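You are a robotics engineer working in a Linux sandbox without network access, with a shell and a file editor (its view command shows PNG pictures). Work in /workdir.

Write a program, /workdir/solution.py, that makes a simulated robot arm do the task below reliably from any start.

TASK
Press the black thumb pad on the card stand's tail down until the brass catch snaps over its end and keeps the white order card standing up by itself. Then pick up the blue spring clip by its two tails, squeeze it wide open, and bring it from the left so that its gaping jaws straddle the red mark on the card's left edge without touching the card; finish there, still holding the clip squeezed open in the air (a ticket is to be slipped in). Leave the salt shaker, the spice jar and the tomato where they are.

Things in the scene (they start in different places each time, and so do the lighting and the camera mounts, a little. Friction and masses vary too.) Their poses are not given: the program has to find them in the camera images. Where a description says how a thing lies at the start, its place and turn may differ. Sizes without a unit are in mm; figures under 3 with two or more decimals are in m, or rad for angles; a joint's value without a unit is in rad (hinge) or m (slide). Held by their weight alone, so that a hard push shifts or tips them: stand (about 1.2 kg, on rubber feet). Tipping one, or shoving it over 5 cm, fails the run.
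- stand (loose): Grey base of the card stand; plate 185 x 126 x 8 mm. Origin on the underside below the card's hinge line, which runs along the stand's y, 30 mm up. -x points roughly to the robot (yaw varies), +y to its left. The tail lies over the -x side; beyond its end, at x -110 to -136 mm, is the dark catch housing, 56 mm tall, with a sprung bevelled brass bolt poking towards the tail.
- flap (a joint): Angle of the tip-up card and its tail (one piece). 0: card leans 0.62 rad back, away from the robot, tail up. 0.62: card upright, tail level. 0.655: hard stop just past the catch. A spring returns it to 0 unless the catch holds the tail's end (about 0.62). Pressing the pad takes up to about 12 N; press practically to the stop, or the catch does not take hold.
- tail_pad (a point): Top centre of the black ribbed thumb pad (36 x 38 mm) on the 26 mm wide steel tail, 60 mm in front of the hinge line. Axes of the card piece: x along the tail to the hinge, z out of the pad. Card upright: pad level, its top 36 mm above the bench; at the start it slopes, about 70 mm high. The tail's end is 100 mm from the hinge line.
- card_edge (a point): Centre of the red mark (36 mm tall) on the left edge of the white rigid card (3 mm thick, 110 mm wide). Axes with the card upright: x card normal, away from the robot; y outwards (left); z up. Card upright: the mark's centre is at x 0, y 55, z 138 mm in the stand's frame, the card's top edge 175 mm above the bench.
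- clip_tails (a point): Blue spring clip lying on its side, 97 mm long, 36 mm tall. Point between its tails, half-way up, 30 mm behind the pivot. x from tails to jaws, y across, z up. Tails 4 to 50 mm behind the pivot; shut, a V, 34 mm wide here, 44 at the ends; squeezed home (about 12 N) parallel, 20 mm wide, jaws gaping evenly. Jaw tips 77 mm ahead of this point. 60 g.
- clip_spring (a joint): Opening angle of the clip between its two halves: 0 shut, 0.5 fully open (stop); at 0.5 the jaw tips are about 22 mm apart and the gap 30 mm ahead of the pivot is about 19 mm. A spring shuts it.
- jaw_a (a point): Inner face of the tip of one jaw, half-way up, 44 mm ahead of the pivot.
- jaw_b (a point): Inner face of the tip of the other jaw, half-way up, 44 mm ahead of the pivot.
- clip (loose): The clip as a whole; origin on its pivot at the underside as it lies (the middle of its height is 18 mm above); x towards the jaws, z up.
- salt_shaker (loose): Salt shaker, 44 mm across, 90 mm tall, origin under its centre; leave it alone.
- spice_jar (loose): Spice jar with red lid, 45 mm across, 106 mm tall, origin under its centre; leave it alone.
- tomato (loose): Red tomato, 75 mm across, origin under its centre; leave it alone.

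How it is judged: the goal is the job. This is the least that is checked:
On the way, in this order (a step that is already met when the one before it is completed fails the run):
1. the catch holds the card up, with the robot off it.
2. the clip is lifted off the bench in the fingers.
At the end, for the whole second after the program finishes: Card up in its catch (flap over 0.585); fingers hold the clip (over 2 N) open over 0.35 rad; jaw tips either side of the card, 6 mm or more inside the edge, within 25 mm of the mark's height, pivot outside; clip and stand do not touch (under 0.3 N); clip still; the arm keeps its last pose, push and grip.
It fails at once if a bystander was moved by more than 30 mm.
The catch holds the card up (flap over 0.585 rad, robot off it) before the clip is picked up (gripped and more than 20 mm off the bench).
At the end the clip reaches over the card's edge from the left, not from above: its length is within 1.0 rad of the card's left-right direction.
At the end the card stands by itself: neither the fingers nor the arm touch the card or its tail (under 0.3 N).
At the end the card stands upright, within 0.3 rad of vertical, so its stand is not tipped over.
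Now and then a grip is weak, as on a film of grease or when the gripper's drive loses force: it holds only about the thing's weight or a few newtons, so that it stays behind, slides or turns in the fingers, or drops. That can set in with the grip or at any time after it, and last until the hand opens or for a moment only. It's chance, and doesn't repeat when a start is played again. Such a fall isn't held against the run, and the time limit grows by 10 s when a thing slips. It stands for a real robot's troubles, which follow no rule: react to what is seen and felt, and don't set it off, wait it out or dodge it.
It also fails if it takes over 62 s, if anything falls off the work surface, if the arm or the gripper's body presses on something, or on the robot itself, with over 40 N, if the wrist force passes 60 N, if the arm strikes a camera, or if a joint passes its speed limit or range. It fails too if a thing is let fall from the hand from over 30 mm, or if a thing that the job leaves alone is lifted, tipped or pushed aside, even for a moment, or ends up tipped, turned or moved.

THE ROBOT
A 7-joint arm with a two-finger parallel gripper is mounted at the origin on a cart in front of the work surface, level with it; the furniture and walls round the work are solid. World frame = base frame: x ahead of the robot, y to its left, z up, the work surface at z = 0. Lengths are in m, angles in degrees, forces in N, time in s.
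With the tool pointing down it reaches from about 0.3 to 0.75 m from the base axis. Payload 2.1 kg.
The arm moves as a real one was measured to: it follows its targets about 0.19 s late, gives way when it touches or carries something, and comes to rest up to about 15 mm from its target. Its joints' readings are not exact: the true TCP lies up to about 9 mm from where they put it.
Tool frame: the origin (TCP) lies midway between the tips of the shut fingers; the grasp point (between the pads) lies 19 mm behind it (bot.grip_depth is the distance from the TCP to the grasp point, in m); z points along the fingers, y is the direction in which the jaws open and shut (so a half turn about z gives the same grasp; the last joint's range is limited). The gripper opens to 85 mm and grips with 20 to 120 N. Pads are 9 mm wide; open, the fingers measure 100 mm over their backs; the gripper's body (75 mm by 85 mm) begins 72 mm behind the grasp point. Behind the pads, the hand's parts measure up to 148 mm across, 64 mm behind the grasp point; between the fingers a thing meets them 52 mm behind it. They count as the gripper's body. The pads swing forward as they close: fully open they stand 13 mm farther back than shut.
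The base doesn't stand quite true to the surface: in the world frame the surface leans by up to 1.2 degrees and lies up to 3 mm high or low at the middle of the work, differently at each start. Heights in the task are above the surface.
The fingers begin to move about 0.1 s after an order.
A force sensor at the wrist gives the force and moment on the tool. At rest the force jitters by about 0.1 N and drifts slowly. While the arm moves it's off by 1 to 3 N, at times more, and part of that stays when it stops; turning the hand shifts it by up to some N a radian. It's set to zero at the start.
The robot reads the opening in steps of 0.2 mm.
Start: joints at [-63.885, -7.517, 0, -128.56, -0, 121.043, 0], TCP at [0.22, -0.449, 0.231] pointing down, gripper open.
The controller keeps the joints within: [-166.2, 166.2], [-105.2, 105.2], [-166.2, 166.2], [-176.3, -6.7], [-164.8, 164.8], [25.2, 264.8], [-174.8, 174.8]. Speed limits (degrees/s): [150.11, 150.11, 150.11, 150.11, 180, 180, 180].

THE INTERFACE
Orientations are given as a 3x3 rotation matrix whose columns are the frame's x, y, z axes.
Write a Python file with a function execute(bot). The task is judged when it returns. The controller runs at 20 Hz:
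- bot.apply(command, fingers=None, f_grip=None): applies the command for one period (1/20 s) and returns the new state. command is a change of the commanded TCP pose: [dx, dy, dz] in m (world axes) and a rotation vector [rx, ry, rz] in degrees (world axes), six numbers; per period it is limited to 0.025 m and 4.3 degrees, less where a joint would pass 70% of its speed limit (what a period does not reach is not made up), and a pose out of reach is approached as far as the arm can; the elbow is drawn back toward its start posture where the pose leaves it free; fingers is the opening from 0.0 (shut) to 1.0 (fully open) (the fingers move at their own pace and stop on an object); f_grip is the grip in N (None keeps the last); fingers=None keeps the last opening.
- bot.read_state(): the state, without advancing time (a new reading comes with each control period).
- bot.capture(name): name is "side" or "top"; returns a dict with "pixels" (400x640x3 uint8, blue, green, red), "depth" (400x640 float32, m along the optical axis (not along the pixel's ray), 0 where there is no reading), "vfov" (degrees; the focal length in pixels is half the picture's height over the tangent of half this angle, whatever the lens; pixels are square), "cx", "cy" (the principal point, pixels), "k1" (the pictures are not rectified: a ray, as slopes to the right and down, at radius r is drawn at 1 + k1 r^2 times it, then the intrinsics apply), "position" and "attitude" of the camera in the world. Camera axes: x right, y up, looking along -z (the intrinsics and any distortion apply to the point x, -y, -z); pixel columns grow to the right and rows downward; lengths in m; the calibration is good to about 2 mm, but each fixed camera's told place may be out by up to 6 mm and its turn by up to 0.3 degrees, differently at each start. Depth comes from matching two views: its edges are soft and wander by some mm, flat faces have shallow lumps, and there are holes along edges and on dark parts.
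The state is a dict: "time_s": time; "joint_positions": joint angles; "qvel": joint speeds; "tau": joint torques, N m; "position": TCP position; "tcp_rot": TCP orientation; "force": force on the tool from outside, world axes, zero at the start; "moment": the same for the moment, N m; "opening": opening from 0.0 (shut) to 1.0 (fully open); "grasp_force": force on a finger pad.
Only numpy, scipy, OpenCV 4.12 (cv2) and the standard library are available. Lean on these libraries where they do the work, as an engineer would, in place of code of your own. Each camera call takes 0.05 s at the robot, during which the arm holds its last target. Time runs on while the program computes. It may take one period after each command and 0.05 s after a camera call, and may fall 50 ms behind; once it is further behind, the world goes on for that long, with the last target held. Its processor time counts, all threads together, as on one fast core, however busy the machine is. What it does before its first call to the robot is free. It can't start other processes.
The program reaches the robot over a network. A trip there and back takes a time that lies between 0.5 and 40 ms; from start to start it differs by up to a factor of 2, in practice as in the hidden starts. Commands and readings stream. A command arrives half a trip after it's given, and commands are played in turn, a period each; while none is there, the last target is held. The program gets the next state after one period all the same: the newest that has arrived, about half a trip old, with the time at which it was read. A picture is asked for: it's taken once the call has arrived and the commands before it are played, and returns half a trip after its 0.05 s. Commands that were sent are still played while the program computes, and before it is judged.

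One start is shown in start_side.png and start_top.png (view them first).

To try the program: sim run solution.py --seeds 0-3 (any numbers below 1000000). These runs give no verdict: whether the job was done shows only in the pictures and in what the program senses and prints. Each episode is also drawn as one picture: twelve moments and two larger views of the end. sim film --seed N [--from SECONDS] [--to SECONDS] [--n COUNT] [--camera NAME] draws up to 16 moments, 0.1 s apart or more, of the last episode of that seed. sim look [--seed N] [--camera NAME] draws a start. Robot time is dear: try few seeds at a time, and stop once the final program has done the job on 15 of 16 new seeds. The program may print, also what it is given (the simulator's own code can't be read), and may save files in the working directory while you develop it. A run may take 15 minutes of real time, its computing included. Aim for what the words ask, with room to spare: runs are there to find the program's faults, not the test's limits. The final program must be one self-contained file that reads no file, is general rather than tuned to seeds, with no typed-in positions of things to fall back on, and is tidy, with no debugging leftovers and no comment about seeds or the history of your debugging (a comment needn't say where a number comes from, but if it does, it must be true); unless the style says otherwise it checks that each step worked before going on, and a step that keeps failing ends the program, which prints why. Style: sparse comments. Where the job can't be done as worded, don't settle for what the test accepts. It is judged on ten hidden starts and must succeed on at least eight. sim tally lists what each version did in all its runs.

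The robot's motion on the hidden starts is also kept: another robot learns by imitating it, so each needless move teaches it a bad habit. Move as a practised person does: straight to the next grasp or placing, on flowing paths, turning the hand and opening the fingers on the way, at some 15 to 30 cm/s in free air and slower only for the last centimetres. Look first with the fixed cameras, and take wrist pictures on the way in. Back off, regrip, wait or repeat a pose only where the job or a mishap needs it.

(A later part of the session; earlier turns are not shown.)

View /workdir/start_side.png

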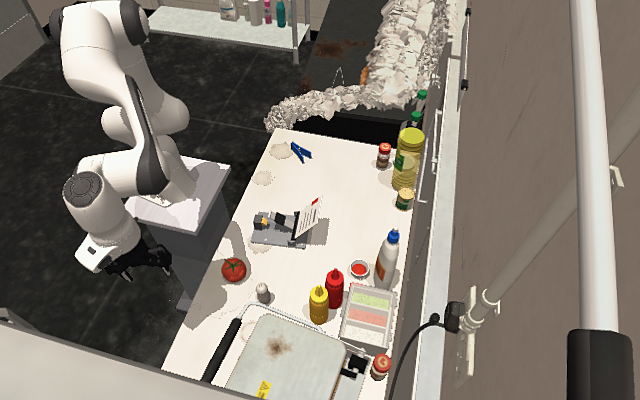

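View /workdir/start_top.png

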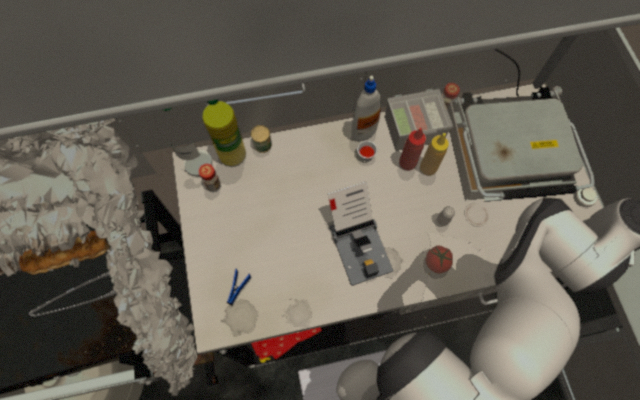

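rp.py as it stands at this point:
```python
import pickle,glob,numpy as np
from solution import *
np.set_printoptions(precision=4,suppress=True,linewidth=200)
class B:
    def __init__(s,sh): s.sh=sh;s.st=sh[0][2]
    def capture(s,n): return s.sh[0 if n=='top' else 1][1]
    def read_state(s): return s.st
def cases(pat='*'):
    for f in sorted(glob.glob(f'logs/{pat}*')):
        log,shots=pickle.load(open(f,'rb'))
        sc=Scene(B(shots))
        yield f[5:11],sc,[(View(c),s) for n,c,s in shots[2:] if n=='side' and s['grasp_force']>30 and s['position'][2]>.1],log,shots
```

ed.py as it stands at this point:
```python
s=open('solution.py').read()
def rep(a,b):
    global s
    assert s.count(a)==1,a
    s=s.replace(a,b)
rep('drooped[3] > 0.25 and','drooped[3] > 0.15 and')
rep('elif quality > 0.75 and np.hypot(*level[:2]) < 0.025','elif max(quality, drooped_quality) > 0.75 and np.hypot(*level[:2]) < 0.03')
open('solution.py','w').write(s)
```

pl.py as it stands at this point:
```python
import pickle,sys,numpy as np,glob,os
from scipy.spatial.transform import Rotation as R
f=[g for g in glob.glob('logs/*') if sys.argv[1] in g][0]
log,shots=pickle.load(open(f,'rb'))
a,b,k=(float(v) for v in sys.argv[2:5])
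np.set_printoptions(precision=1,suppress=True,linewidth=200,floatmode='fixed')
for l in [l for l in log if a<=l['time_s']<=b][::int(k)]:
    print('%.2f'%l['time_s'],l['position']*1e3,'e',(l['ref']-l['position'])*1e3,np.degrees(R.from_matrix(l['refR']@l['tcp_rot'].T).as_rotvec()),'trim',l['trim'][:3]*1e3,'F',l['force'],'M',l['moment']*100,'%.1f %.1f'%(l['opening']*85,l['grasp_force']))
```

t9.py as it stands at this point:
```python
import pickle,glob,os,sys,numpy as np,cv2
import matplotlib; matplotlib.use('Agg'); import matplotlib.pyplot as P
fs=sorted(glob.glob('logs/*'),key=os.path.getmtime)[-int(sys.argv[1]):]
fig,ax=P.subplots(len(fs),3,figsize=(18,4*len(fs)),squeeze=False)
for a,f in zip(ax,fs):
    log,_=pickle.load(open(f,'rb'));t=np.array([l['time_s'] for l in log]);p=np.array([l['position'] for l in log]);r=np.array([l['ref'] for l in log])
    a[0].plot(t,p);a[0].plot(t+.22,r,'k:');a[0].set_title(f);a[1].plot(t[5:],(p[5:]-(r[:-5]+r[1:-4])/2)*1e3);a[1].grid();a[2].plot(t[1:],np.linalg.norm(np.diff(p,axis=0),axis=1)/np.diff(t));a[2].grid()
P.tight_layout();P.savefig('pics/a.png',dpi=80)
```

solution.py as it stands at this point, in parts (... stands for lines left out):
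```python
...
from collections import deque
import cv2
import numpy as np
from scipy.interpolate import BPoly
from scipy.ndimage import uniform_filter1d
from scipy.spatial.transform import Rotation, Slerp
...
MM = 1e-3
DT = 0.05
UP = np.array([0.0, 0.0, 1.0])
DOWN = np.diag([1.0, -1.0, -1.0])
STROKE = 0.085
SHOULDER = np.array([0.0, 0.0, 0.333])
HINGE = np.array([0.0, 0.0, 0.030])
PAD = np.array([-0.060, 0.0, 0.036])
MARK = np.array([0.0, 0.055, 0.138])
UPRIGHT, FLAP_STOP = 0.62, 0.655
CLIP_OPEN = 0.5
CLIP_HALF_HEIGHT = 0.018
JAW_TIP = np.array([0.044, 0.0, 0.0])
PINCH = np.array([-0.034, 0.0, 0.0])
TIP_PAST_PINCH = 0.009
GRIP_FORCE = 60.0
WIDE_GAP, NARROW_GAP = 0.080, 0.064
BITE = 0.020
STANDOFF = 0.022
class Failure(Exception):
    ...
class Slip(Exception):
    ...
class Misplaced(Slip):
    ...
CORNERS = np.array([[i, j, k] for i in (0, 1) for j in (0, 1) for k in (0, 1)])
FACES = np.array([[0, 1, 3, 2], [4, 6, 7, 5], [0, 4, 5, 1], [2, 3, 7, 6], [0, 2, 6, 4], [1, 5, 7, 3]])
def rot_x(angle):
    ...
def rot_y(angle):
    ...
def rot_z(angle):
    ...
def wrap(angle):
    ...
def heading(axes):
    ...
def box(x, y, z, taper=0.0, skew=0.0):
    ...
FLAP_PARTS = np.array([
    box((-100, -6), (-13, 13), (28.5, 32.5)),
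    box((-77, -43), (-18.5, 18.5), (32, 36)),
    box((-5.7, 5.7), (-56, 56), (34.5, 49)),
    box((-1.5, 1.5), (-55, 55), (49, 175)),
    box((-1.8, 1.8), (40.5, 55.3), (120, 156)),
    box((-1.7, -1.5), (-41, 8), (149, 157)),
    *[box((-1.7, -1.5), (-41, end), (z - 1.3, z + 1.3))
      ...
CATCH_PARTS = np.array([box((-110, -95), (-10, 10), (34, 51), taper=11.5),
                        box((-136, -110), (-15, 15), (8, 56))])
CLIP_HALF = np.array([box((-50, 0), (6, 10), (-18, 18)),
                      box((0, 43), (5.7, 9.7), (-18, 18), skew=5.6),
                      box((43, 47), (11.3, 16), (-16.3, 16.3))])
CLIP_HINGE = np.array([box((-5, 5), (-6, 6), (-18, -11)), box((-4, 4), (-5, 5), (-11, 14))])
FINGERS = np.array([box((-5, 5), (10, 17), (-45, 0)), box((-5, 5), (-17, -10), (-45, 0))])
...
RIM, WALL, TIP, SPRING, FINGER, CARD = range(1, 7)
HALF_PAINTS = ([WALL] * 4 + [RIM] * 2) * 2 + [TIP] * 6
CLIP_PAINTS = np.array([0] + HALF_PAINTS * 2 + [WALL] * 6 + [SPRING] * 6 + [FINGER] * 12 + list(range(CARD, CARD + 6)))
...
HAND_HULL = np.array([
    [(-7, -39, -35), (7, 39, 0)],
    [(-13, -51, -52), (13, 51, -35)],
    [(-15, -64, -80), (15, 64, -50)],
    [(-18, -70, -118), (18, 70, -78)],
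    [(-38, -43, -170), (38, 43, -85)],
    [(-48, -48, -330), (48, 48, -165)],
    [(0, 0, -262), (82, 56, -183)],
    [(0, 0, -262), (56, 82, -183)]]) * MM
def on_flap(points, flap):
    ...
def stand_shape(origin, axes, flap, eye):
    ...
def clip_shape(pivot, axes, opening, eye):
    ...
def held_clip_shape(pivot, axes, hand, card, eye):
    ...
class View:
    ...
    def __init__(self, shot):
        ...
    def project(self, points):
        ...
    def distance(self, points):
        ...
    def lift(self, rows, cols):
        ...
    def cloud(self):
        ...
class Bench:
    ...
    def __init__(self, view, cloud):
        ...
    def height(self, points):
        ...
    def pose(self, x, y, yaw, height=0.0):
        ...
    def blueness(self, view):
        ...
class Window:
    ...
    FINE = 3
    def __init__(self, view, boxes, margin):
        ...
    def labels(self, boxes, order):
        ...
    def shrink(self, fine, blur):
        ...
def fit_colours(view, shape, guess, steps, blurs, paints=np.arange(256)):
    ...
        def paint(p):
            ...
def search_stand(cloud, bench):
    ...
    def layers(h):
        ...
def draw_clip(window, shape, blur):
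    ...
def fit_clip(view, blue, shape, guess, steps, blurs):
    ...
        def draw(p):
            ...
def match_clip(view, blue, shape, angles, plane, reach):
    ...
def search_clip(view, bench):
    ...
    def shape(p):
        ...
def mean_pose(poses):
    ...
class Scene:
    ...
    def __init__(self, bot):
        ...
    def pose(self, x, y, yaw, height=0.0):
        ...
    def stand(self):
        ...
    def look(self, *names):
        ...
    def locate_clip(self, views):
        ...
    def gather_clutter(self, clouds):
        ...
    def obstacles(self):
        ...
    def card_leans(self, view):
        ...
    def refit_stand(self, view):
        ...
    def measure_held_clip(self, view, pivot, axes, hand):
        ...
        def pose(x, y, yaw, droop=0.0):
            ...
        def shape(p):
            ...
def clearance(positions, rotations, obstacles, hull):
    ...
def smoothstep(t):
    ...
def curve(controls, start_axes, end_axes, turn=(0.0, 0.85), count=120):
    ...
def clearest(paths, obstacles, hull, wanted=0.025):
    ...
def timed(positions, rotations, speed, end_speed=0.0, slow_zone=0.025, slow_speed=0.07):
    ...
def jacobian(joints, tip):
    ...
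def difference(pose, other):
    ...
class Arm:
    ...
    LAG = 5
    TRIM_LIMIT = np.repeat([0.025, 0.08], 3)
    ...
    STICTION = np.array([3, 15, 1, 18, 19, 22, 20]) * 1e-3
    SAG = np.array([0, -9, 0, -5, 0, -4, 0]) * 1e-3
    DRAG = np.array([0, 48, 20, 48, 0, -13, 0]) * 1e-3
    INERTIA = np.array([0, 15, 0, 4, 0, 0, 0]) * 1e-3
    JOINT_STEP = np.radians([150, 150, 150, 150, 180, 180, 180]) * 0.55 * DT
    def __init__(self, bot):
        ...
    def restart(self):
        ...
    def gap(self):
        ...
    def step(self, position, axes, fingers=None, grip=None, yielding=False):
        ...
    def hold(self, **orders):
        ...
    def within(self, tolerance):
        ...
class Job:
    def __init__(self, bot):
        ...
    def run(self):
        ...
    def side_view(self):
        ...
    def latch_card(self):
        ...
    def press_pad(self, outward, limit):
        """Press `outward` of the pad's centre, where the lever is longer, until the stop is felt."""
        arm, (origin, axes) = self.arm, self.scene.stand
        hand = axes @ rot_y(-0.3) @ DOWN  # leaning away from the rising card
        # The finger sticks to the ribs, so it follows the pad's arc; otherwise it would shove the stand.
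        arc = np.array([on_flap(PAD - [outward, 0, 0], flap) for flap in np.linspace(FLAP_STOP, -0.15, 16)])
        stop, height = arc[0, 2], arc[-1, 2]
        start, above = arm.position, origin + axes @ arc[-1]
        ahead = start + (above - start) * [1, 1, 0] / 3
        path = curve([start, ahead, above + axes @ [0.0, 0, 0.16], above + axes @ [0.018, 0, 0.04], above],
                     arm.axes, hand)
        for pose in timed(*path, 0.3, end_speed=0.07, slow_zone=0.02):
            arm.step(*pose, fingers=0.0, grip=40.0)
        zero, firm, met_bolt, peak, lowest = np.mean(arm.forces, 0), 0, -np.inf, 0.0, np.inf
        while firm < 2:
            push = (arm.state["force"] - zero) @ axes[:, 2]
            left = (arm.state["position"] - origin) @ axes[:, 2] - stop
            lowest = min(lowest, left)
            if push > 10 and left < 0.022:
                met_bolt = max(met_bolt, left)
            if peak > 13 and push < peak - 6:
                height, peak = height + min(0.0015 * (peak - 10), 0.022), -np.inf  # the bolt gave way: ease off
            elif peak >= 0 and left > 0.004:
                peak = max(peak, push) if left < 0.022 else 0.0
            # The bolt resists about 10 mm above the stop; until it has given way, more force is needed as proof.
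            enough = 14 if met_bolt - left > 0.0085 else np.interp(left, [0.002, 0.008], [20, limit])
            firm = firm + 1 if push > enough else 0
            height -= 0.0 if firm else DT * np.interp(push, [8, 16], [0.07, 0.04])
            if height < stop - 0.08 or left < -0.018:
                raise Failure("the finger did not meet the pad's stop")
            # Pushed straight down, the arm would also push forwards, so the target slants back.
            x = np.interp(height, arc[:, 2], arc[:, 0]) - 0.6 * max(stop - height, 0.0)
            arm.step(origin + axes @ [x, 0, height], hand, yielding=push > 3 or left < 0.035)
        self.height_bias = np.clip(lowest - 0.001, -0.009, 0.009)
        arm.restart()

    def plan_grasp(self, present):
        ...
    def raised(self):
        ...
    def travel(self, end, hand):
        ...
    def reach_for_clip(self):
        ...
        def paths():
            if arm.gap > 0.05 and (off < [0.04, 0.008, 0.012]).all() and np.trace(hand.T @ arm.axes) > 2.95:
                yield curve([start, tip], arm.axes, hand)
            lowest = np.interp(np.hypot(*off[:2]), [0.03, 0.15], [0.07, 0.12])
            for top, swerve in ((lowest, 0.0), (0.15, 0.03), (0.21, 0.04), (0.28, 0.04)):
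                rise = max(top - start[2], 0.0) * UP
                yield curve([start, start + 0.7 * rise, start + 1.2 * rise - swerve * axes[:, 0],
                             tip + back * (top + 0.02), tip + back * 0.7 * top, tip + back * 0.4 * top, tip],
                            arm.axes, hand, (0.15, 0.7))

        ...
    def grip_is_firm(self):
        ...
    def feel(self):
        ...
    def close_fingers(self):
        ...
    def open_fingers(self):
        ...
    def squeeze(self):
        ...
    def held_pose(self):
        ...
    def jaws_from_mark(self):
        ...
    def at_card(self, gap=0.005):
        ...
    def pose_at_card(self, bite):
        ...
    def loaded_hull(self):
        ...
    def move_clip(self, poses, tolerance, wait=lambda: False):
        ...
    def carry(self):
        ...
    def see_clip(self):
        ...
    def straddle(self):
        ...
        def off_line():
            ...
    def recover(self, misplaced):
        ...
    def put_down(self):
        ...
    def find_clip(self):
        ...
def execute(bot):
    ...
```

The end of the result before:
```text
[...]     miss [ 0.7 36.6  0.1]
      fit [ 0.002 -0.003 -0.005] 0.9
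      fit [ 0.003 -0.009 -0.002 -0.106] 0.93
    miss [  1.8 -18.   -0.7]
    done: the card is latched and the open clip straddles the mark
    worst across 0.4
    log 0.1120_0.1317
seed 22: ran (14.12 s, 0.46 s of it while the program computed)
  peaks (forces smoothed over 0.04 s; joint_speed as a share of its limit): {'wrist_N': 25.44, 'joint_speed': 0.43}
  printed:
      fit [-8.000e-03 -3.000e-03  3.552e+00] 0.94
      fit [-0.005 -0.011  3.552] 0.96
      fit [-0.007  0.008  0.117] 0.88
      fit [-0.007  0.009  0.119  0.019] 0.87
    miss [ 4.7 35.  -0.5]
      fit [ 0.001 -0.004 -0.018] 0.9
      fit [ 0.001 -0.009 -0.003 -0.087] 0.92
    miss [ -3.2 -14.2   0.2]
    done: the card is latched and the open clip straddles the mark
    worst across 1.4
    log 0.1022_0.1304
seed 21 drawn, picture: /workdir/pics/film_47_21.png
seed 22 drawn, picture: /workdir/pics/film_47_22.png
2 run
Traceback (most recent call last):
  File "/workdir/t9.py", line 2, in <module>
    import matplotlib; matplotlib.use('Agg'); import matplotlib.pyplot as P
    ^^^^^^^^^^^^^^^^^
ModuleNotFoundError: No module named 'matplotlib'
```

```bash
cd /workdir && cat > t9.py <<'E'
import pickle,glob,os,sys,numpy as np,cv2
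fs=sorted(glob.glob('logs/*'),key=os.path.getmtime)[-int(sys.argv[1]):]
def pl(t,Y,lo,hi,g,ttl):
    im=np.full((320,760,3),255,np.uint8)
    y=lambda v:(320-(v-lo)/(hi-lo)*320)
    for v in np.arange(lo,hi,g): cv2.line(im,(0,int(y(v))),(760,int(y(v))),(220,)*3);cv2.putText(im,'%.0f'%v,(0,int(y(v))),0,.4,(0,0,0))
    for s in range(16): cv2.line(im,(s*50,0),(s*50,320),(220,)*3)
    for k,c in zip(Y.T,[(0,0,255),(0,160,0),(255,0,0),(0,0,0)]): cv2.polylines(im,[np.c_[t*50,y(k)].astype(np.int32)],False,c,1,cv2.LINE_AA)
    cv2.putText(im,ttl,(60,15),0,.5,(0,0,0));return im
R=[]
for f in fs:
    log,_=pickle.load(open(f,'rb'));t=np.array([l['time_s'] for l in log]);p=np.array([l['position'] for l in log])*1e3;r=np.array([l['ref'] for l in log])*1e3
    v=np.diff(p,axis=0)/np.diff(t)[:,None]
    R.append(np.hstack([pl(t[5:],p[5:]-(r[:-5]+r[1:-4])/2,-40,40,10,f+' err'),pl(t[1:],np.c_[v,np.linalg.norm(v,axis=1)],-400,400,100,'vel')]))
cv2.imwrite('pics/a.png',np.vstack(R))
E
python3 t9.py 2
```

View /workdir/pics/a.png

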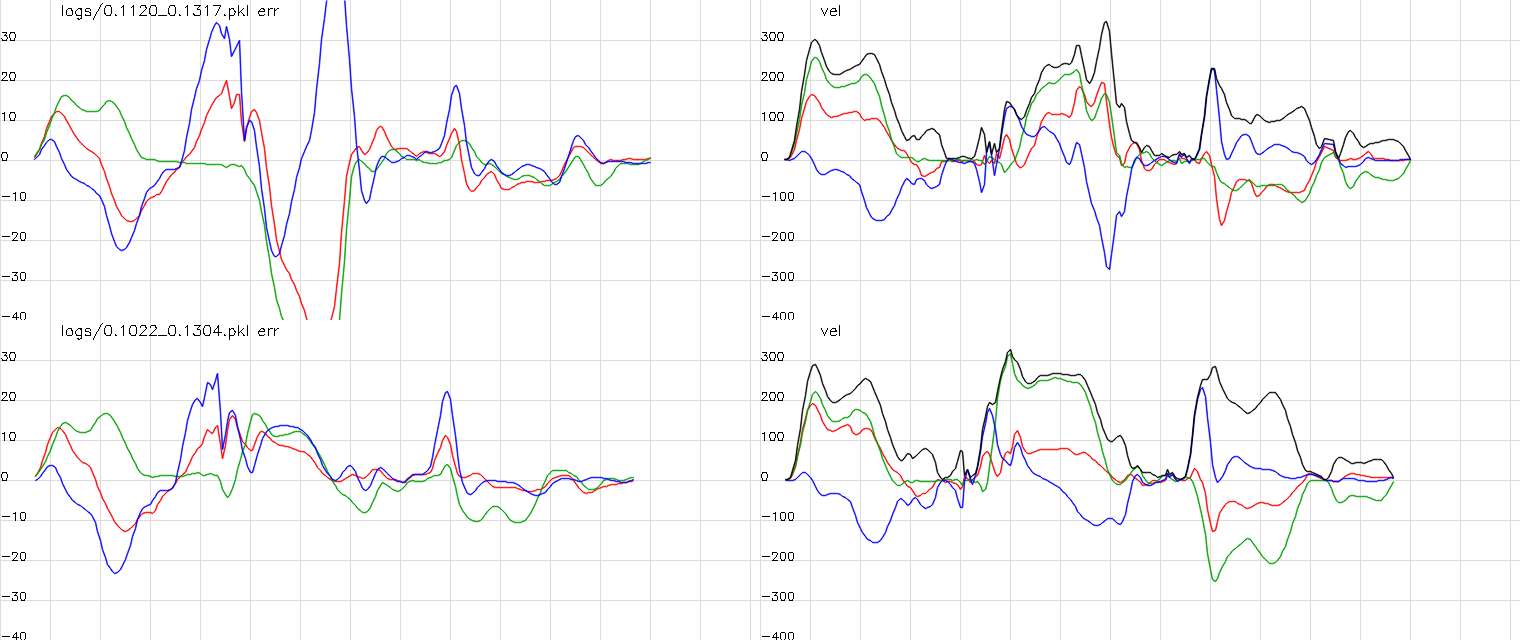

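```bash
cd /workdir && cat > t10.py <<'E'
import pickle,glob,sys,numpy as np
from solution import *
np.set_printoptions(precision=0,suppress=True,linewidth=220,floatmode='fixed')
log,_=pickle.load(open(glob.glob('logs/'+sys.argv[1]+'*')[0],'rb'))
for l in log:
    if float(sys.argv[2])<l['time_s']<float(sys.argv[3]):
        print('%.2f'%l['time_s'],l['position']*1e3,l['ref']*1e3,'cmd',l['cmd']*[1e3,1e3,1e3,10,10,10],'q',l['joint_positions'],'qv',l['qvel'],'%.0f'%np.degrees(heading(l['refR'])),'%.0f'%np.degrees(heading(l['tcp_rot'])))
E
python3 t10.py 0.1120 4.7 7.7
```

```text
4.73 [427. -91.  40.] [427. -91.  50.] cmd [  2.  -1.  19.  -4. -15.   2.] q [ -18.    3.   18. -158.   72.  183.  -72.] qv [-0. -2. -1. -1.  1. -0.  0.] -0 -0
4.78 [427. -92.  42.] [427. -91.  56.] cmd [-1. -0.  6. -1. -2.  0.] q [ -18.    2.   18. -158.   72.  183.  -72.] qv [  0.  -8.  -0.  -5. -12.  -1.   8.] -0 0
4.83 [428. -92.  45.] [426. -91.  64.] cmd [-1. -1.  6. -1. -1. -0.] q [ -18.    2.   18. -159.   70.  182.  -71.] qv [ -0. -15.  -3.  -9. -43.   0.  35.] -0 0
4.88 [431. -94.  50.] [426. -89.  73.] cmd [-1. -0.  6. -1. -2. -0.] q [ -18.    1.   18. -159.   68.  182.  -69.] qv [ -2. -20.  -5. -11. -63.  -2.  54.] -0 1
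4.93 [435. -95.  56.] [427. -87.  83.] cmd [-1.  0.  5. -1. -1. -0.] q [ -18.   -0.   18. -160.   64.  182.  -66.] qv [ -9. -25.  -0. -13. -70.  -7.  62.] -0 1
4.98 [437. -96.  63.] [429. -82.  93.] cmd [-1.  1.  4. -1.  0. -0.] q [ -19.   -1.   18. -160.   61.  182.  -63.] qv [-11. -28.   0. -14. -69. -12.  61.] -0 1
5.03 [439. -96.  70.] [431. -75. 103.] cmd [-1.  2.  3. -0.  1.  0.] q [ -20.   -3.   18. -161.   58.  181.  -60.] qv [-16. -30.   5. -14. -61. -16.  55.] -0 1
5.08 [439. -96.  76.] [435. -67. 111.] cmd [-0.  3.  3.  0.  2.  1.] q [ -21.   -4.   18. -162.   55.  180.  -57.] qv [-19. -31.  10. -14. -53. -18.  49.] -0 1
5.13 [438. -96.  82.] [441. -57. 118.] cmd [1. 4. 2. 1. 3. 1.] q [ -22.   -6.   19. -163.   52.  179.  -55.] qv [-21. -30.  15. -13. -46. -19.  44.] -0 1
5.18 [438. -94.  87.] [447. -46. 124.] cmd [1. 5. 2. 1. 3. 0.] q [ -23.   -7.   20. -163.   50.  178.  -53.] qv [-21. -28.  19. -12. -40. -20.  42.] -1 1
5.23 [437. -91.  91.] [453. -35. 129.] cmd [ 2.  6.  3.  1.  3. -0.] q [ -24.   -9.   21. -164.   48.  177.  -51.] qv [-21. -26.  23.  -9. -38. -21.  43.] -1 1
5.28 [436. -87.  95.] [460. -24. 133.] cmd [ 3.  7.  3.  1.  3. -1.] q [ -25.  -10.   22. -164.   46.  176.  -48.] qv [-21. -23.  27.  -7. -36. -21.  45.] -2 1
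5.33 [436. -82.  98.] [466. -13. 136.] cmd [ 5.  8.  4.  1.  2. -2.] q [ -26.  -11.   23. -164.   45.  175.  -46.] qv [-21. -20.  31.  -4. -36. -21.  49.] -3 1
5.38 [437. -76. 101.] [473.  -2. 138.] cmd [ 6.  8.  4.  1.  2. -3.] q [ -27.  -12.   25. -164.   43.  174.  -44.] qv [-21. -18.  34.   0. -36. -21.  53.] -4 1
5.43 [439. -69. 104.] [480.   9. 140.] cmd [ 6.  8.  4.  1.  2. -4.] q [ -28.  -13.   27. -164.   41.  173.  -41.] qv [-21. -16.  37.   1. -37. -19.  57.] -6 1
5.48 [440. -61. 107.] [487.  20. 141.] cmd [ 7.  9.  4.  1.  3. -5.] q [ -29.  -14.   29. -164.   39.  172.  -38.] qv [-21. -15.  39.   4. -38. -19.  62.] -7 1
5.53 [443. -53. 110.] [494.  30. 142.] cmd [ 7.  9.  4.  1.  3. -6.] q [ -30.  -14.   31. -164.   37.  171.  -35.] qv [-22. -13.  41.   8. -39. -20.  66.] -9 1
5.58 [447. -44. 114.] [501.  41. 143.] cmd [ 7.  9.  3.  1.  4. -7.] q [ -31.  -15.   33. -163.   35.  170.  -31.] qv [-22. -11.  41.  13. -41. -21.  70.] -10 0
5.63 [452. -36. 118.] [508.  51. 143.] cmd [ 7. 10.  2.  2.  5. -8.] q [ -32.  -15.   35. -163.   33.  169.  -28.] qv [-23.  -9.  42.  17. -43. -23.  73.] -11 -0
5.68 [457. -26. 122.] [515.  62. 143.] cmd [ 7. 10.  2.  2.  6. -9.] q [ -33.  -16.   37. -162.   31.  168.  -24.] qv [-24.  -6.  42.  21. -46. -25.  77.] -13 -1
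5.73 [463. -17. 126.] [522.  72. 143.] cmd [  7.  11.   2.   2.   6. -10.] q [ -35.  -16.   39. -161.   28.  166.  -20.] qv [-25.  -3.  42.  24. -49. -26.  80.] -14 -1
5.78 [469.  -7. 129.] [530.  83. 142.] cmd [  7.  11.   2.   2.   6. -11.] q [ -36.  -16.   41. -159.   26.  165.  -16.] qv [-26.   0.  43.  27. -51. -27.  84.] -16 -2
5.83 [475.   2. 133.] [537.  93. 141.] cmd [  8.  11.   1.   2.   7. -12.] q [ -37.  -16.   43. -158.   23.  164.  -12.] qv [-28.   2.  44.  29. -54. -29.  87.] -17 -3
5.88 [480.  12. 136.] [545. 104. 140.] cmd [  8.  12.   1.   3.   7. -12.] q [ -39.  -16.   46. -156.   21.  162.   -7.] qv [-29.   5.  45.  32. -58. -29.  91.] -18 -4
5.93 [486.  22. 139.] [552. 115. 138.] cmd [  8.  12.   0.   3.   7. -12.] q [ -40.  -16.   48. -155.   18.  161.   -3.] qv [-31.  10.  47.  35. -62. -30.  95.] -19 -4
5.98 [492.  32. 141.] [560. 125. 136.] cmd [  8.  12.  -0.   3.   7. -12.] q [ -42.  -15.   50. -153.   14.  159.    2.] qv [-33.  16.  48.  37. -69. -30. 101.] -20 -5
6.03 [498.  42. 142.] [568. 136. 133.] cmd [  8.  12.  -1.   3.   7. -12.] q [ -43.  -14.   53. -151.   11.  158.    8.] qv [-36.  23.  51.  40. -78. -32. 107.] -21 -6
6.08 [503.  53. 143.] [576. 147. 130.] cmd [  8.  12.  -1.   3.   7. -11.] q [ -45.  -13.   55. -149.    6.  156.   13.] qv [-39.  31.  55.  43. -88. -32. 114.] -21 -7
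6.13 [509.  63. 142.] [584. 157. 125.] cmd [  8.  12.  -2.   3.   6. -10.] q [ -47.  -11.   58. -147.    2.  155.   19.] qv [ -37.   40.   53.   44. -100.  -34.  119.] -22 -8
6.18 [514.  74. 142.] [592. 167. 121.] cmd [ 8. 12. -2.  3.  5. -8.] q [ -49.   -9.   61. -145.   -3.  153.   25.] qv [ -26.   50.   42.   44. -110.  -35.  122.] -22 -9
6.23 [520.  85. 142.] [600. 177. 115.] cmd [ 7. 10. -3.  3.  4. -7.] q [ -50.   -6.   62. -142.   -9.  151.   31.] qv [  -3.   59.   20.   46. -111.  -35.  120.] -22 -10
6.28 [527.  96. 143.] [607. 186. 108.] cmd [ 6.  9. -3.  3.  4. -5.] q [ -49.   -3.   63. -140.  -14.  149.   37.] qv [ 17.  64.  -2.  48. -99. -33. 108.] -22 -11
6.33 [536. 107. 145.] [614. 193. 101.] cmd [ 5.  7. -3.  3.  3. -5.] q [ -48.    0.   62. -137.  -19.  148.   42.] qv [ 32.  65. -16.  50. -79. -31.  88.] -22 -12
6.38 [545. 118. 147.] [620. 199.  93.] cmd [ 5.  6. -3.  2.  2. -5.] q [ -46.    4.   61. -135.  -22.  146.   45.] qv [ 43.  62. -28.  50. -59. -28.  68.] -22 -13
6.43 [554. 127. 148.] [625. 204.  85.] cmd [ 6.  6. -4.  1.  2. -6.] q [ -44.    7.   59. -133.  -25.  145.   48.] qv [ 47.  57. -35.  47. -42. -24.  51.] -22 -14
6.48 [562. 135. 147.] [629. 207.  76.] cmd [ 7.  6. -5. -0.  2. -6.] q [ -42.    9.   58. -130.  -27.  144.   51.] qv [ 48.  52. -38.  43. -32. -21.  39.] -22 -15
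6.53 [569. 141. 144.] [632. 209.  68.] cmd [ 8.  6. -7. -2.  1. -7.] q [ -39.   12.   56. -128.  -28.  143.   52.] qv [ 49.  48. -41.  39. -27. -17.  33.] -22 -16
6.58 [576. 147. 140.] [634. 210.  60.] cmd [10.  7. -8. -1. -1. -7.] q [ -37.   14.   54. -126.  -29.  142.   54.] qv [ 51.  45. -43.  38. -25. -15.  32.] -22 -17
6.63 [583. 152. 134.] [636. 211.  53.] cmd [ 11.   8. -10.  -2.  -2.  -7.] q [ -34.   16.   51. -124.  -31.  141.   56.] qv [ 54.  44. -45.  39. -26. -13.  33.] -22 -18
6.68 [590. 157. 128.] [638. 211.  47.] cmd [ 12.   9. -13.  -2.  -2.  -7.] q [ -31.   18.   49. -122.  -32.  141.   57.] qv [ 58.  44. -47.  41. -27. -11.  35.] -22 -18
6.73 [598. 163. 121.] [639. 211.  42.] cmd [ 12.   9. -15.  -2.  -2.  -6.] q [ -28.   21.   47. -120.  -33.  140.   59.] qv [ 61.  46. -49.  44. -28.  -8.  37.] -22 -19
6.78 [607. 170. 113.] [639. 211.  37.] cmd [ 10.   8. -17.  -2.  -1.  -5.] q [ -25.   23.   44. -118.  -35.  140.   61.] qv [ 64.  49. -50.  48. -29.  -6.  38.] -22 -20
6.83 [617. 177. 103.] [640. 211.  33.] cmd [ 1.  1. -5. -0.  1. -0.] q [ -22.   26.   42. -115.  -36.  140.   63.] qv [ 66.  52. -51.  52. -28.  -5.  36.] -22 -20
6.88 [627. 186.  91.] [640. 211.  33.] cmd [ 1.  2. -1. -0.  2. -0.] q [ -19.   28.   39. -113.  -38.  139.   65.] qv [ 63.  54. -48.  52. -22.  -3.  30.] -22 -21
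6.93 [634. 194.  78.] [640. 211.  33.] cmd [ 3.  1.  5. -3. -4.  1.] q [ -16.   31.   37. -110.  -38.  139.   66.] qv [ 53.  50. -40.  45. -12.  -2.  19.] -22 -21
6.98 [638. 201.  64.] [640. 211.  33.] cmd [-3. -3.  2. -9.  7. -2.] q [ -13.   33.   35. -108.  -39.  139.   66.] qv [ 42.  43. -32.  37.  -4.  -1.   9.] -22 -22
7.03 [641. 207.  53.] [641. 210.  29.] cmd [ -5.  -0. -12.  -1.  11.  -0.] q [ -11.   35.   34. -107.  -39.  139.   67.] qv [ 33.  33. -26.  30.  -0.  -4.   4.] -22 -22
7.08 [643. 209.  43.] [641. 210.  25.] cmd [ -2.   4. -17.   8.   4.   2.] q [ -10.   36.   32. -105.  -39.  139.   67.] qv [ 26.  22. -21.  23.  -0. -10.   1.] -22 -22
7.13 [643. 210.  36.] [642. 210.  21.] cmd [ -1.   1. -11.   4.   2.   0.] q [  -9.   37.   31. -104.  -39.  138.   67.] qv [ 22.  16. -19.  16.  -0.  -5.   0.] -22 -22
7.18 [643. 211.  30.] [642. 210.  17.] cmd [ 4. -1.  4.  0. -8.  0.] q [  -8.   38.   31. -104.  -39.  138.   67.] qv [ 19.  14. -18.  10.  -0.   0.   0.] -22 -22
7.23 [643. 210.  23.] [643. 209.  14.] cmd [ 3. -1.  4. -0. -7. -0.] q [  -7.   39.   30. -103.  -39.  138.   67.] qv [ 16.  13. -18.   7.   0.   1.   0.] -22 -21
7.28 [642. 209.  17.] [643. 209.  11.] cmd [ 1. -0. -1.  1. -2.  0.] q [  -6.   39.   29. -103.  -39.  139.   67.] qv [ 14.  10. -17.   5.   1.   7.   0.] -22 -21
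7.33 [643. 209.  12.] [644. 209.   9.] cmd [ 1.  0.  1.  1. -3.  0.] q [  -6.   40.   28. -103.  -39.  139.   67.] qv [ 12.   6. -16.   4.   2.  10.   0.] -22 -21
7.38 [645. 208.   9.] [644. 209.   8.] cmd [ 1.  0.  2.  0. -3.  0.] q [  -5.   40.   27. -103.  -39.  139.   67.] qv [ 11.   2. -15.   3.   4.   9.  -0.] -22 -22
7.43 [647. 207.   8.] [644. 209.   7.] cmd [ 0.  0.  1.  1. -1.  1.] q [  -4.   40.   26. -102.  -38.  140.   67.] qv [ 10.  -0. -14.   2.   6.   8.   0.] -22 -22
7.48 [649. 206.   8.] [644. 209.   6.] cmd [-2.  0. -1.  1.  2.  2.] q [  -4.   40.   26. -102.  -38.  140.   67.] qv [  9.  -0. -12.   4.   7.   7.   0.] -22 -22
7.53 [651. 207.   8.] [644. 209.   6.] cmd [-4.  0. -2.  0.  4.  3.] q [  -3.   40.   25. -102.  -38.  141.   67.] qv [  9.  -0. -10.   4.   8.   6.  -0.] -22 -22
7.58 [652. 208.   8.] [644. 209.   6.] cmd [-5. -0. -1. -0.  6.  3.] q [  -3.   40.   25. -102.  -37.  141.   67.] qv [ 9. -1. -9.  2.  9.  4. -4.] -22 -22
7.63 [652. 208.   8.] [644. 209.   6.] cmd [-4. -1.  1. -0.  3.  3.] q [  -3.   40.   24. -102.  -37.  141.   67.] qv [ 8. -1. -8.  0. 11.  1. -7.] -22 -22
7.68 [651. 209.   7.] [644. 209.   6.] cmd [-2. -0. -0. -0.  2.  2.] q [  -2.   40.   24. -102.  -36.  141.   66.] qv [  8.  -1.  -7.  -0.  13.   0. -10.] -22 -22
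```

```bash
cd /workdir && cat > t11.py <<'E'
from rp import *
rows=[]
for key,sc,held,log,shots in cases():
    o,A=sc.stand;p=o+A@PAD
    L=[l for l in log if l['time_s']<6]
    l=min(L,key=lambda l:l['position'][2] if l['opening']<.1 else 9)
    rows.append((np.hypot(*p[:2]),key,np.degrees(sc.stand_place[2]),np.degrees(np.arctan2(p[1],p[0])),l['joint_positions'].round(),np.degrees(np.arccos(-l['tcp_rot'][2,2])),max(k['joint_positions'][5] for k in log if k['time_s']>6.5), np.hypot(*sc.clip_place[:2])))
for r in sorted(rows,key=lambda r:r[0]): print('%.3f %s yaw %.0f bearing %.0f %s lean %.0f later q6 %.0f clip r %.2f'%r)
E
python3 t11.py
```

```text
0.440 0.1120 yaw -1 bearing -12 [ -18.    3.   18. -158.   75.  183.  -74.] lean 20 later q6 147 clip r 0.65
0.446 0.0778 yaw -8 bearing -8 [ -29.    4.   30. -164.   37.  188.  -28.] lean 19 later q6 143 clip r 0.58
0.471 0.0377 yaw -11 bearing -7 [  -0.    6.  -13. -160.  -27.  187.   26.] lean 20 later q6 142 clip r 0.60
0.473 0.0703 yaw -12 bearing 3 [  -2.    9.   -5. -151.  -65.  180.   70.] lean 20 later q6 143 clip r 0.61
0.479 0.0894 yaw -3 bearing -5 [ -13.    7.    8. -157.   -0.  183.   -2.] lean 19 later q6 140 clip r 0.60
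0.479 0.1022 yaw 4 bearing -22 [ -28.    6.   11. -153.   55.  174.  -76.] lean 19 later q6 135 clip r 0.66
0.489 0.0530 yaw 10 bearing -1 [ -19.    8.   21. -157.   23.  185.  -31.] lean 20 later q6 151 clip r 0.47
0.493 0.0795 yaw 1 bearing 4 [  12.    9.  -16. -154.  -41.  185.   38.] lean 21 later q6 141 clip r 0.60
0.498 0.0561 yaw -14 bearing -16 [ -23.    9.    5. -156.   -4.  183.   -0.] lean 19 later q6 147 clip r 0.55
0.505 0.0658 yaw -6 bearing -14 [ -27.   10.   15. -152.   17.  181.  -23.] lean 19 later q6 157 clip r 0.44
0.508 0.0641 yaw -13 bearing 6 [   6.   11.   -8. -148.  -57.  178.   69.] lean 20 later q6 138 clip r 0.56
0.516 0.0523 yaw -9 bearing -5 [  -2.   10.   -9. -152.  -29.  183.   29.] lean 20 later q6 136 clip r 0.66
0.533 0.0802 yaw -4 bearing -2 [  -9.   12.    5. -149.  -10.  179.   10.] lean 18 later q6 142 clip r 0.60
0.536 0.0669 yaw -4 bearing -2 [  -7.   12.    1. -148.  -20.  179.   18.] lean 19 later q6 152 clip r 0.47
0.537 0.0923 yaw -4 bearing -13 [ -24.   12.   12. -148.    5.  178.  -14.] lean 18 later q6 152 clip r 0.69
0.539 0.0963 yaw -10 bearing -4 [  -8.   13.    1. -147.  -18.  178.   21.] lean 18 later q6 149 clip r 0.50
0.547 0.0809 yaw 8 bearing -6 [ -20.   14.   13. -146.   10.  178.  -25.] lean 19 later q6 149 clip r 0.67
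0.548 0.1063 yaw -12 bearing -11 [ -17.   13.    4. -146.  -13.  177.   11.] lean 18 later q6 143 clip r 0.57
0.567 0.0552 yaw -12 bearing -7 [ -11.   16.    1. -142.  -15.  178.   18.] lean 19 later q6 139 clip r 0.63
0.569 0.0638 yaw 2 bearing 0 [  -5.   16.    4. -145.   -8.  182.    3.] lean 21 later q6 148 clip r 0.56
0.571 0.0735 yaw 8 bearing -1 [ -12.   17.   10. -141.    1.  176.  -12.] lean 18 later q6 148 clip r 0.52
0.585 0.1045 yaw -7 bearing 2 [  -2.   18.    1. -138.  -21.  174.   27.] lean 19 later q6 150 clip r 0.51
0.588 0.1105 yaw 12 bearing 7 [  -3.   19.    9. -139.   -2.  178.   -6.] lean 21 later q6 146 clip r 0.54
```

```bash
cd /workdir && cat > ed.py <<'E'
s=open('solution.py').read()
def rep(a,b):
    global s
    assert s.count(a)==1,a
    s=s.replace(a,b)
rep('rot_y(-0.3) @ DOWN  # leaning away from the rising card','rot_y(-0.07) @ DOWN  # clear of the rising card; more lean would straighten the wrist')
open('solution.py','w').write(s)
E
python3 ed.py; sim run dev.py --seeds 21,23 | grep -v fit; python3 t9.py 2; python3 t11.py | head -4;python3 pl.py 0.1120 3.0 5.2 2
```

View /workdir/pics/a.png

```text
seed 21: ran (14.08 s, 0.47 s of it while the program computed)
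  peaks (forces smoothed over 0.04 s; joint_speed as a share of its limit): {'wrist_N': 27.38, 'joint_speed': 0.53}
  printed:
    miss [-1.1 40.9 -0.4]
    miss [  1.4 -19.3  -0.8]
    done: the card is latched and the open clip straddles the mark
    worst across 0.8
    log 0.1120_0.1317
seed 23: ran (13.13 s, 0.33 s of it while the program computed)
  peaks (forces smoothed over 0.04 s; joint_speed as a share of its limit): {'wrist_N': 24.56, 'joint_speed': 0.63}
  printed:
    miss [-4.5 32.8 -0.3]
    miss [  0.5 -21.4  -0.3]
    done: the card is latched and the open clip straddles the mark
    worst across 1.5
    log 0.0628_0.1450
seed 21 drawn, picture: /workdir/pics/film_49_21.png
seed 23 drawn, picture: /workdir/pics/film_49_23.png
2 run
0.440 0.1120 yaw -1 bearing -12 [ -22.    2.   10. -155.   -1.  161.  -10.] lean 5 later q6 147 clip r 0.65
0.446 0.0778 yaw -8 bearing -8 [ -29.    4.   30. -164.   37.  188.  -28.] lean 19 later q6 143 clip r 0.58
0.471 0.0377 yaw -11 bearing -7 [  -0.    6.  -13. -160.  -27.  187.   26.] lean 20 later q6 142 clip r 0.60
0.473 0.0703 yaw -12 bearing 3 [  -2.    9.   -5. -151.  -65.  180.   70.] lean 20 later q6 143 clip r 0.61
3.03 [444.2 -91.4  84.6] e [-0.6  1.4 -8.7] [-0.3 -0.8  0.0] trim [ 4.4 -2.7  4.5] F [-1.7  1.8  2.8] M [ 8.9 11.8  0.2] -0.0 1.5
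3.13 [441.9 -91.6  79.4] e [ -3.6   1.7 -10.4] [-0.2 -0.6  0.1] trim [ 4.4 -2.7  4.5] F [-1.5  1.5  2.8] M [21.2 28.0  1.8] -0.0 1.2
3.23 [438.3 -91.4  74.9] e [ -4.1   1.5 -12.8] [-0.2 -0.4  0.1] trim [ 4.4 -2.7  4.5] F [1.2 0.3 2.0] M [ -6.5 -49.6   0.6] -0.0 1.2
3.33 [434.5 -91.4  68.4] e [ -3.2   1.4 -13.3] [-0.1 -0.1  0.1] trim [ 4.6 -2.6  4.5] F [1.0 0.1 2.2] M [  4.4 -69.0   0.2] -0.0 1.4
3.43 [431.2 -91.4  60.8] e [ -2.0   1.4 -12.6] [-0.1 -0.0 -0.0] trim [ 4.6 -2.6  4.5] F [1.5 1.4 1.4] M [  6.2 -73.7   0.5] -0.0 1.5
3.53 [429.0 -91.5  53.7] e [ -1.0   1.4 -12.5] [-0.2  0.0 -0.0] trim [ 4.6 -2.6  4.5] F [0.2 1.7 7.6] M [ 23.6 -81.7   1.6] -0.0 5.6
3.63 [428.5 -91.5  50.5] e [ -2.9   1.5 -15.3] [-0.1  0.2  0.0] trim [ 4.6 -2.6  4.5] F [-2.8  2.4 13.7] M [56.6 38.8  2.9] -0.0 6.9
3.73 [428.3 -91.5  49.6] e [ -5.5   1.5 -18.9] [0.1 0.4 0.1] trim [ 4.6 -2.6  4.5] F [-2.9  3.1 15.2] M [62.9 46.1  3.1] -0.0 7.4
3.83 [428.0 -91.5  48.6] e [ -7.8   1.5 -21.8] [ 0.3  0.8 -0.0] trim [ 4.6 -2.6  4.5] F [-2.6  2.9 13.5] M [73.7 26.4  2.9] -0.0 6.5
3.93 [427.3 -91.4  45.9] e [ -4.5   1.4 -15.1] [ 0.4  1.2 -0.2] trim [ 4.6 -2.6  4.5] F [1.4 2.2 6.1] M [ 28.4 -98.2   3.6] -0.0 2.7
4.03 [425.8 -91.5  40.0] e [ -7.3   1.5 -16.1] [ 0.4  1.2 -0.1] trim [ 4.6 -2.6  4.5] F [0.6 1.7 4.4] M [ 39.2 -76.2   2.0] -0.0 3.2
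4.13 [426.3 -91.6  40.3] e [-11.6   1.6 -22.4] [ 0.4  1.3 -0.1] trim [ 4.6 -2.6  4.5] F [-5.0  2.3  5.8] M [ 52.2 132.6   1.1] -0.0 2.3
4.23 [425.6 -91.6  38.6] e [-14.9   1.6 -27.2] [ 0.4  1.4 -0.1] trim [ 4.6 -2.6  4.5] F [-2.2  3.8 23.4] M [89.4 20.1  7.0] -0.0 12.0
4.33 [425.4 -91.6  38.3] e [-14.8   1.6 -26.9] [ 0.5  1.8 -0.1] trim [ 4.6 -2.6  4.5] F [-3.3  5.0 27.4] M [113.4  28.0   7.8] -0.0 13.7
4.43 [425.8 -91.6  38.9] e [-0.4  0.0  3.8] [ 0.2  0.5 -0.1] trim [ 4.6 -2.6  4.5] F [-4.1  3.7 20.7] M [94.6 52.6  5.4] -0.0 10.6
4.53 [426.5 -91.8  41.6] e [-1.4  0.4 11.1] [ 0.3  0.6 -0.1] trim [ 4.5 -2.6  4.4] F [-4.1  3.7  3.4] M [104.3  97.9   5.7] -0.0 2.0
4.63 [429.7 -93.5  49.5] e [-4.8  3.8 20.2] [0.5 1.1 0.1] trim [ 4.4 -2.6  4.2] F [-1.0  2.2 -1.6] M [ 7.2 17.7  0.9] 0.0 0.0
4.73 [434.3 -96.9  64.1] e [-7.4 14.3 26.2] [0.8 1.6 0.3] trim [ 4.2 -2.5  3.9] F [-0.7  0.8 -1.8] M [ 0.5 19.8 -1.0] 0.0 0.0
4.83 [440.3 -97.6  85.6] e [-6.8 29.5 22.9] [1.2 2.3 0.4] trim [ 4.0 -2.4  3.7] F [-0.8 -1.9 -0.2] M [-2.4 25.6 -1.7] 0.0 0.0
4.93 [448.5 -91.6 109.7] e [-3.8 44.1 12.5] [ 1.3  2.8 -0.1] trim [ 3.8 -2.3  3.5] F [-1.9  0.7  1.9] M [-6.8 20.6 -1.6] 13.4 0.0
5.03 [455.4 -76.0 127.7] e [ 2.3 50.6  3.5] [ 1.0  2.4 -1.3] trim [ 3.6 -2.2  3.3] F [-0.9  0.2  2.4] M [-3.5 22.8 -2.4] 28.3 0.0
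5.13 [463.2 -52.4 138.3] e [ 8.1 49.0 -1.3] [ 0.9  1.7 -3.2] trim [ 3.5 -2.1  3.1] F [-0.2  1.9  1.1] M [-1.2 15.9  0.6] 43.2 0.0
```

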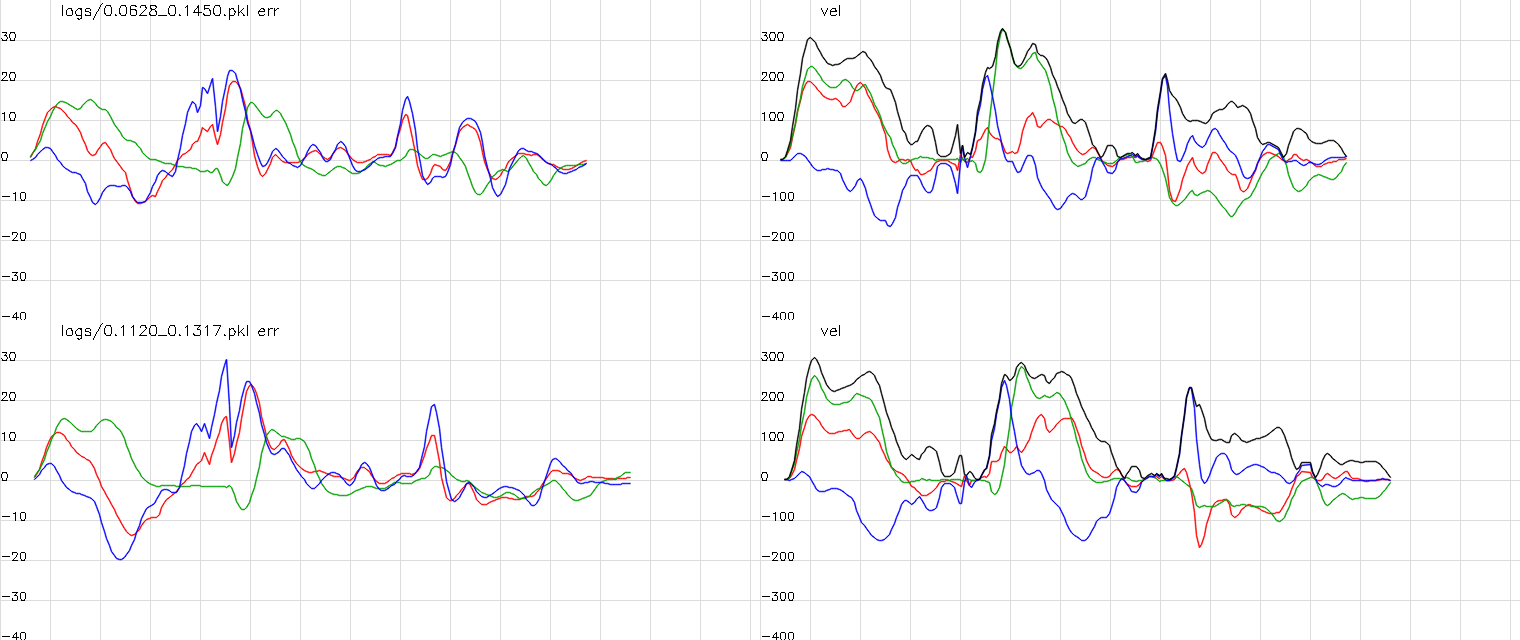

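```bash
cd /workdir && cat > t12.py <<'E'
import pickle,glob,os,sys,numpy as np
from solution import *
np.set_printoptions(precision=3,suppress=True,linewidth=200)
fs=sorted(glob.glob('logs/*'),key=os.path.getmtime)[-int(sys.argv[1]):]
X=[];Y=[];W=[]
for f in fs:
    log,_=pickle.load(open(f,'rb'));ref=[(l['ref'],l['refR']) for l in log]
    for i in range(10,len(log)):
        l=log[i]
        if l['joint_positions'][5]>166 or l['time_s']-log[i-8]['time_s']>.41: continue
        if any(k['position'][2]<.09 and k['opening']<.1 for k in log[i-6:i+1]): continue
        P=np.linalg.pinv(jacobian(l['joint_positions'],l['position']),rcond=.01)
        e=P@difference((l['position'],l['tcp_rot']),ref[i-5])
        v=P@difference(ref[i-4],ref[i-6])/.1
        a=(P@difference(ref[i-2],ref[i-5])-P@difference(ref[i-5],ref[i-8]))/.15**2
        X.append(np.c_[v,np.tanh(v/.012),a,np.ones(7)]);Y.append(e)
X=np.array(X);Y=np.array(Y)
for j in range(7):
    c=np.linalg.lstsq(X[:,j],Y[:,j],rcond=None)[0];print(j+1,c*1e3,'rms %.1f -> %.1f'%(Y[:,j].std()*1e3,(Y[:,j]-X[:,j]@c).std()*1e3),'v rms %.2f'%X[:,j,0].std())
E
python3 t12.py 3; python3 t12.py 8
```

```text
1 [44.189  2.62   8.047  2.191] rms 15.5 -> 6.1 v rms 0.27
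2 [42.081 -4.016  6.164  0.183] rms 12.4 -> 7.3 v rms 0.29
3 [54.948  1.774  4.45   1.14 ] rms 12.1 -> 6.2 v rms 0.17
4 [39.878 -4.286  1.729 -1.158] rms 14.7 -> 11.2 v rms 0.30
5 [61.601 -2.23   8.281  0.463] rms 15.8 -> 7.2 v rms 0.25
6 [47.705 -2.654  3.372 -1.276] rms 13.0 -> 9.5 v rms 0.22
7 [45.912 -1.328  7.279  0.997] rms 35.0 -> 12.9 v rms 0.71
1 [52.641 -0.179  5.551  1.003] rms 13.2 -> 5.8 v rms 0.22
2 [44.91  -2.967  4.723 -0.563] rms 15.2 -> 9.2 v rms 0.31
3 [59.419  1.149  3.322  1.143] rms 10.5 -> 5.6 v rms 0.14
4 [44.082 -3.827 11.659  0.882] rms 19.4 -> 13.2 v rms 0.33
5 [54.061 -1.395  4.625 -0.164] rms 12.4 -> 7.5 v rms 0.19
6 [41.535  1.212  6.383 -1.274] rms 17.1 -> 9.7 v rms 0.32
7 [49.425 -4.461  6.63   0.811] rms 27.8 -> 10.2 v rms 0.55
```

```bash
cd /workdir && sed -i 's/((lowest, 0.0), (0.15, 0.03)/((lowest, 0.015), (0.15, 0.03)/' solution.py && cat > t13.py <<'E'
from rp import *; import sys
for pat in sys.argv[1:]:
  for key,sc,held,log,shots in cases(pat):
    o,A=sc.stand;card=np.mgrid[0:1,-55:56:5,50:176:5].reshape(3,-1).T*MM@A.T+o
    t0=next(l['time_s'] for l in log if l['position'][2]<.055)
    L=[l for l in log if t0<l['time_s']<t0+3]
    P=np.array([l['position'] for l in L]);R=np.array([l['tcp_rot'] for l in L])
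    g=clearance(P,R,card,HAND_HULL);P2=np.array([l['position'] for l in log]);R2=np.array([l['tcp_rot'] for l in log])
    print(key,'card %.0f at %.1f'%(g.min()*1e3,L[g.argmin()]['time_s']),'clutter %.0f'%(clearance(P2[20:],R2[20:],sc.clutter,HAND_HULL).min()*1e3))
E
python3 t13.py 0.1120 0.0628 0.1022 0.0795; python3 -m pyflakes solution.py 2>&1 | head; awk 'length>120' solution.py; grep -n "print" solution.py
```

```text
0.1120 card 8 at 5.4 clutter 14
0.0628 card 19 at 4.5 clutter 14
0.1022 card 11 at 5.2 clutter 63
0.0795 card 34 at 5.7 clutter 44
solution.py:887:15: local variable 'origin' is assigned to but never used
661:                print(f"at {self.arm.state['time_s']:.1f} s: {slip}")
680:            print("the catch did not take hold")
785:                print("the fingers came down on something")
978:        print("done: the card is latched and the open clip straddles the mark")
980:        print(f"stopped: {failure}")
```

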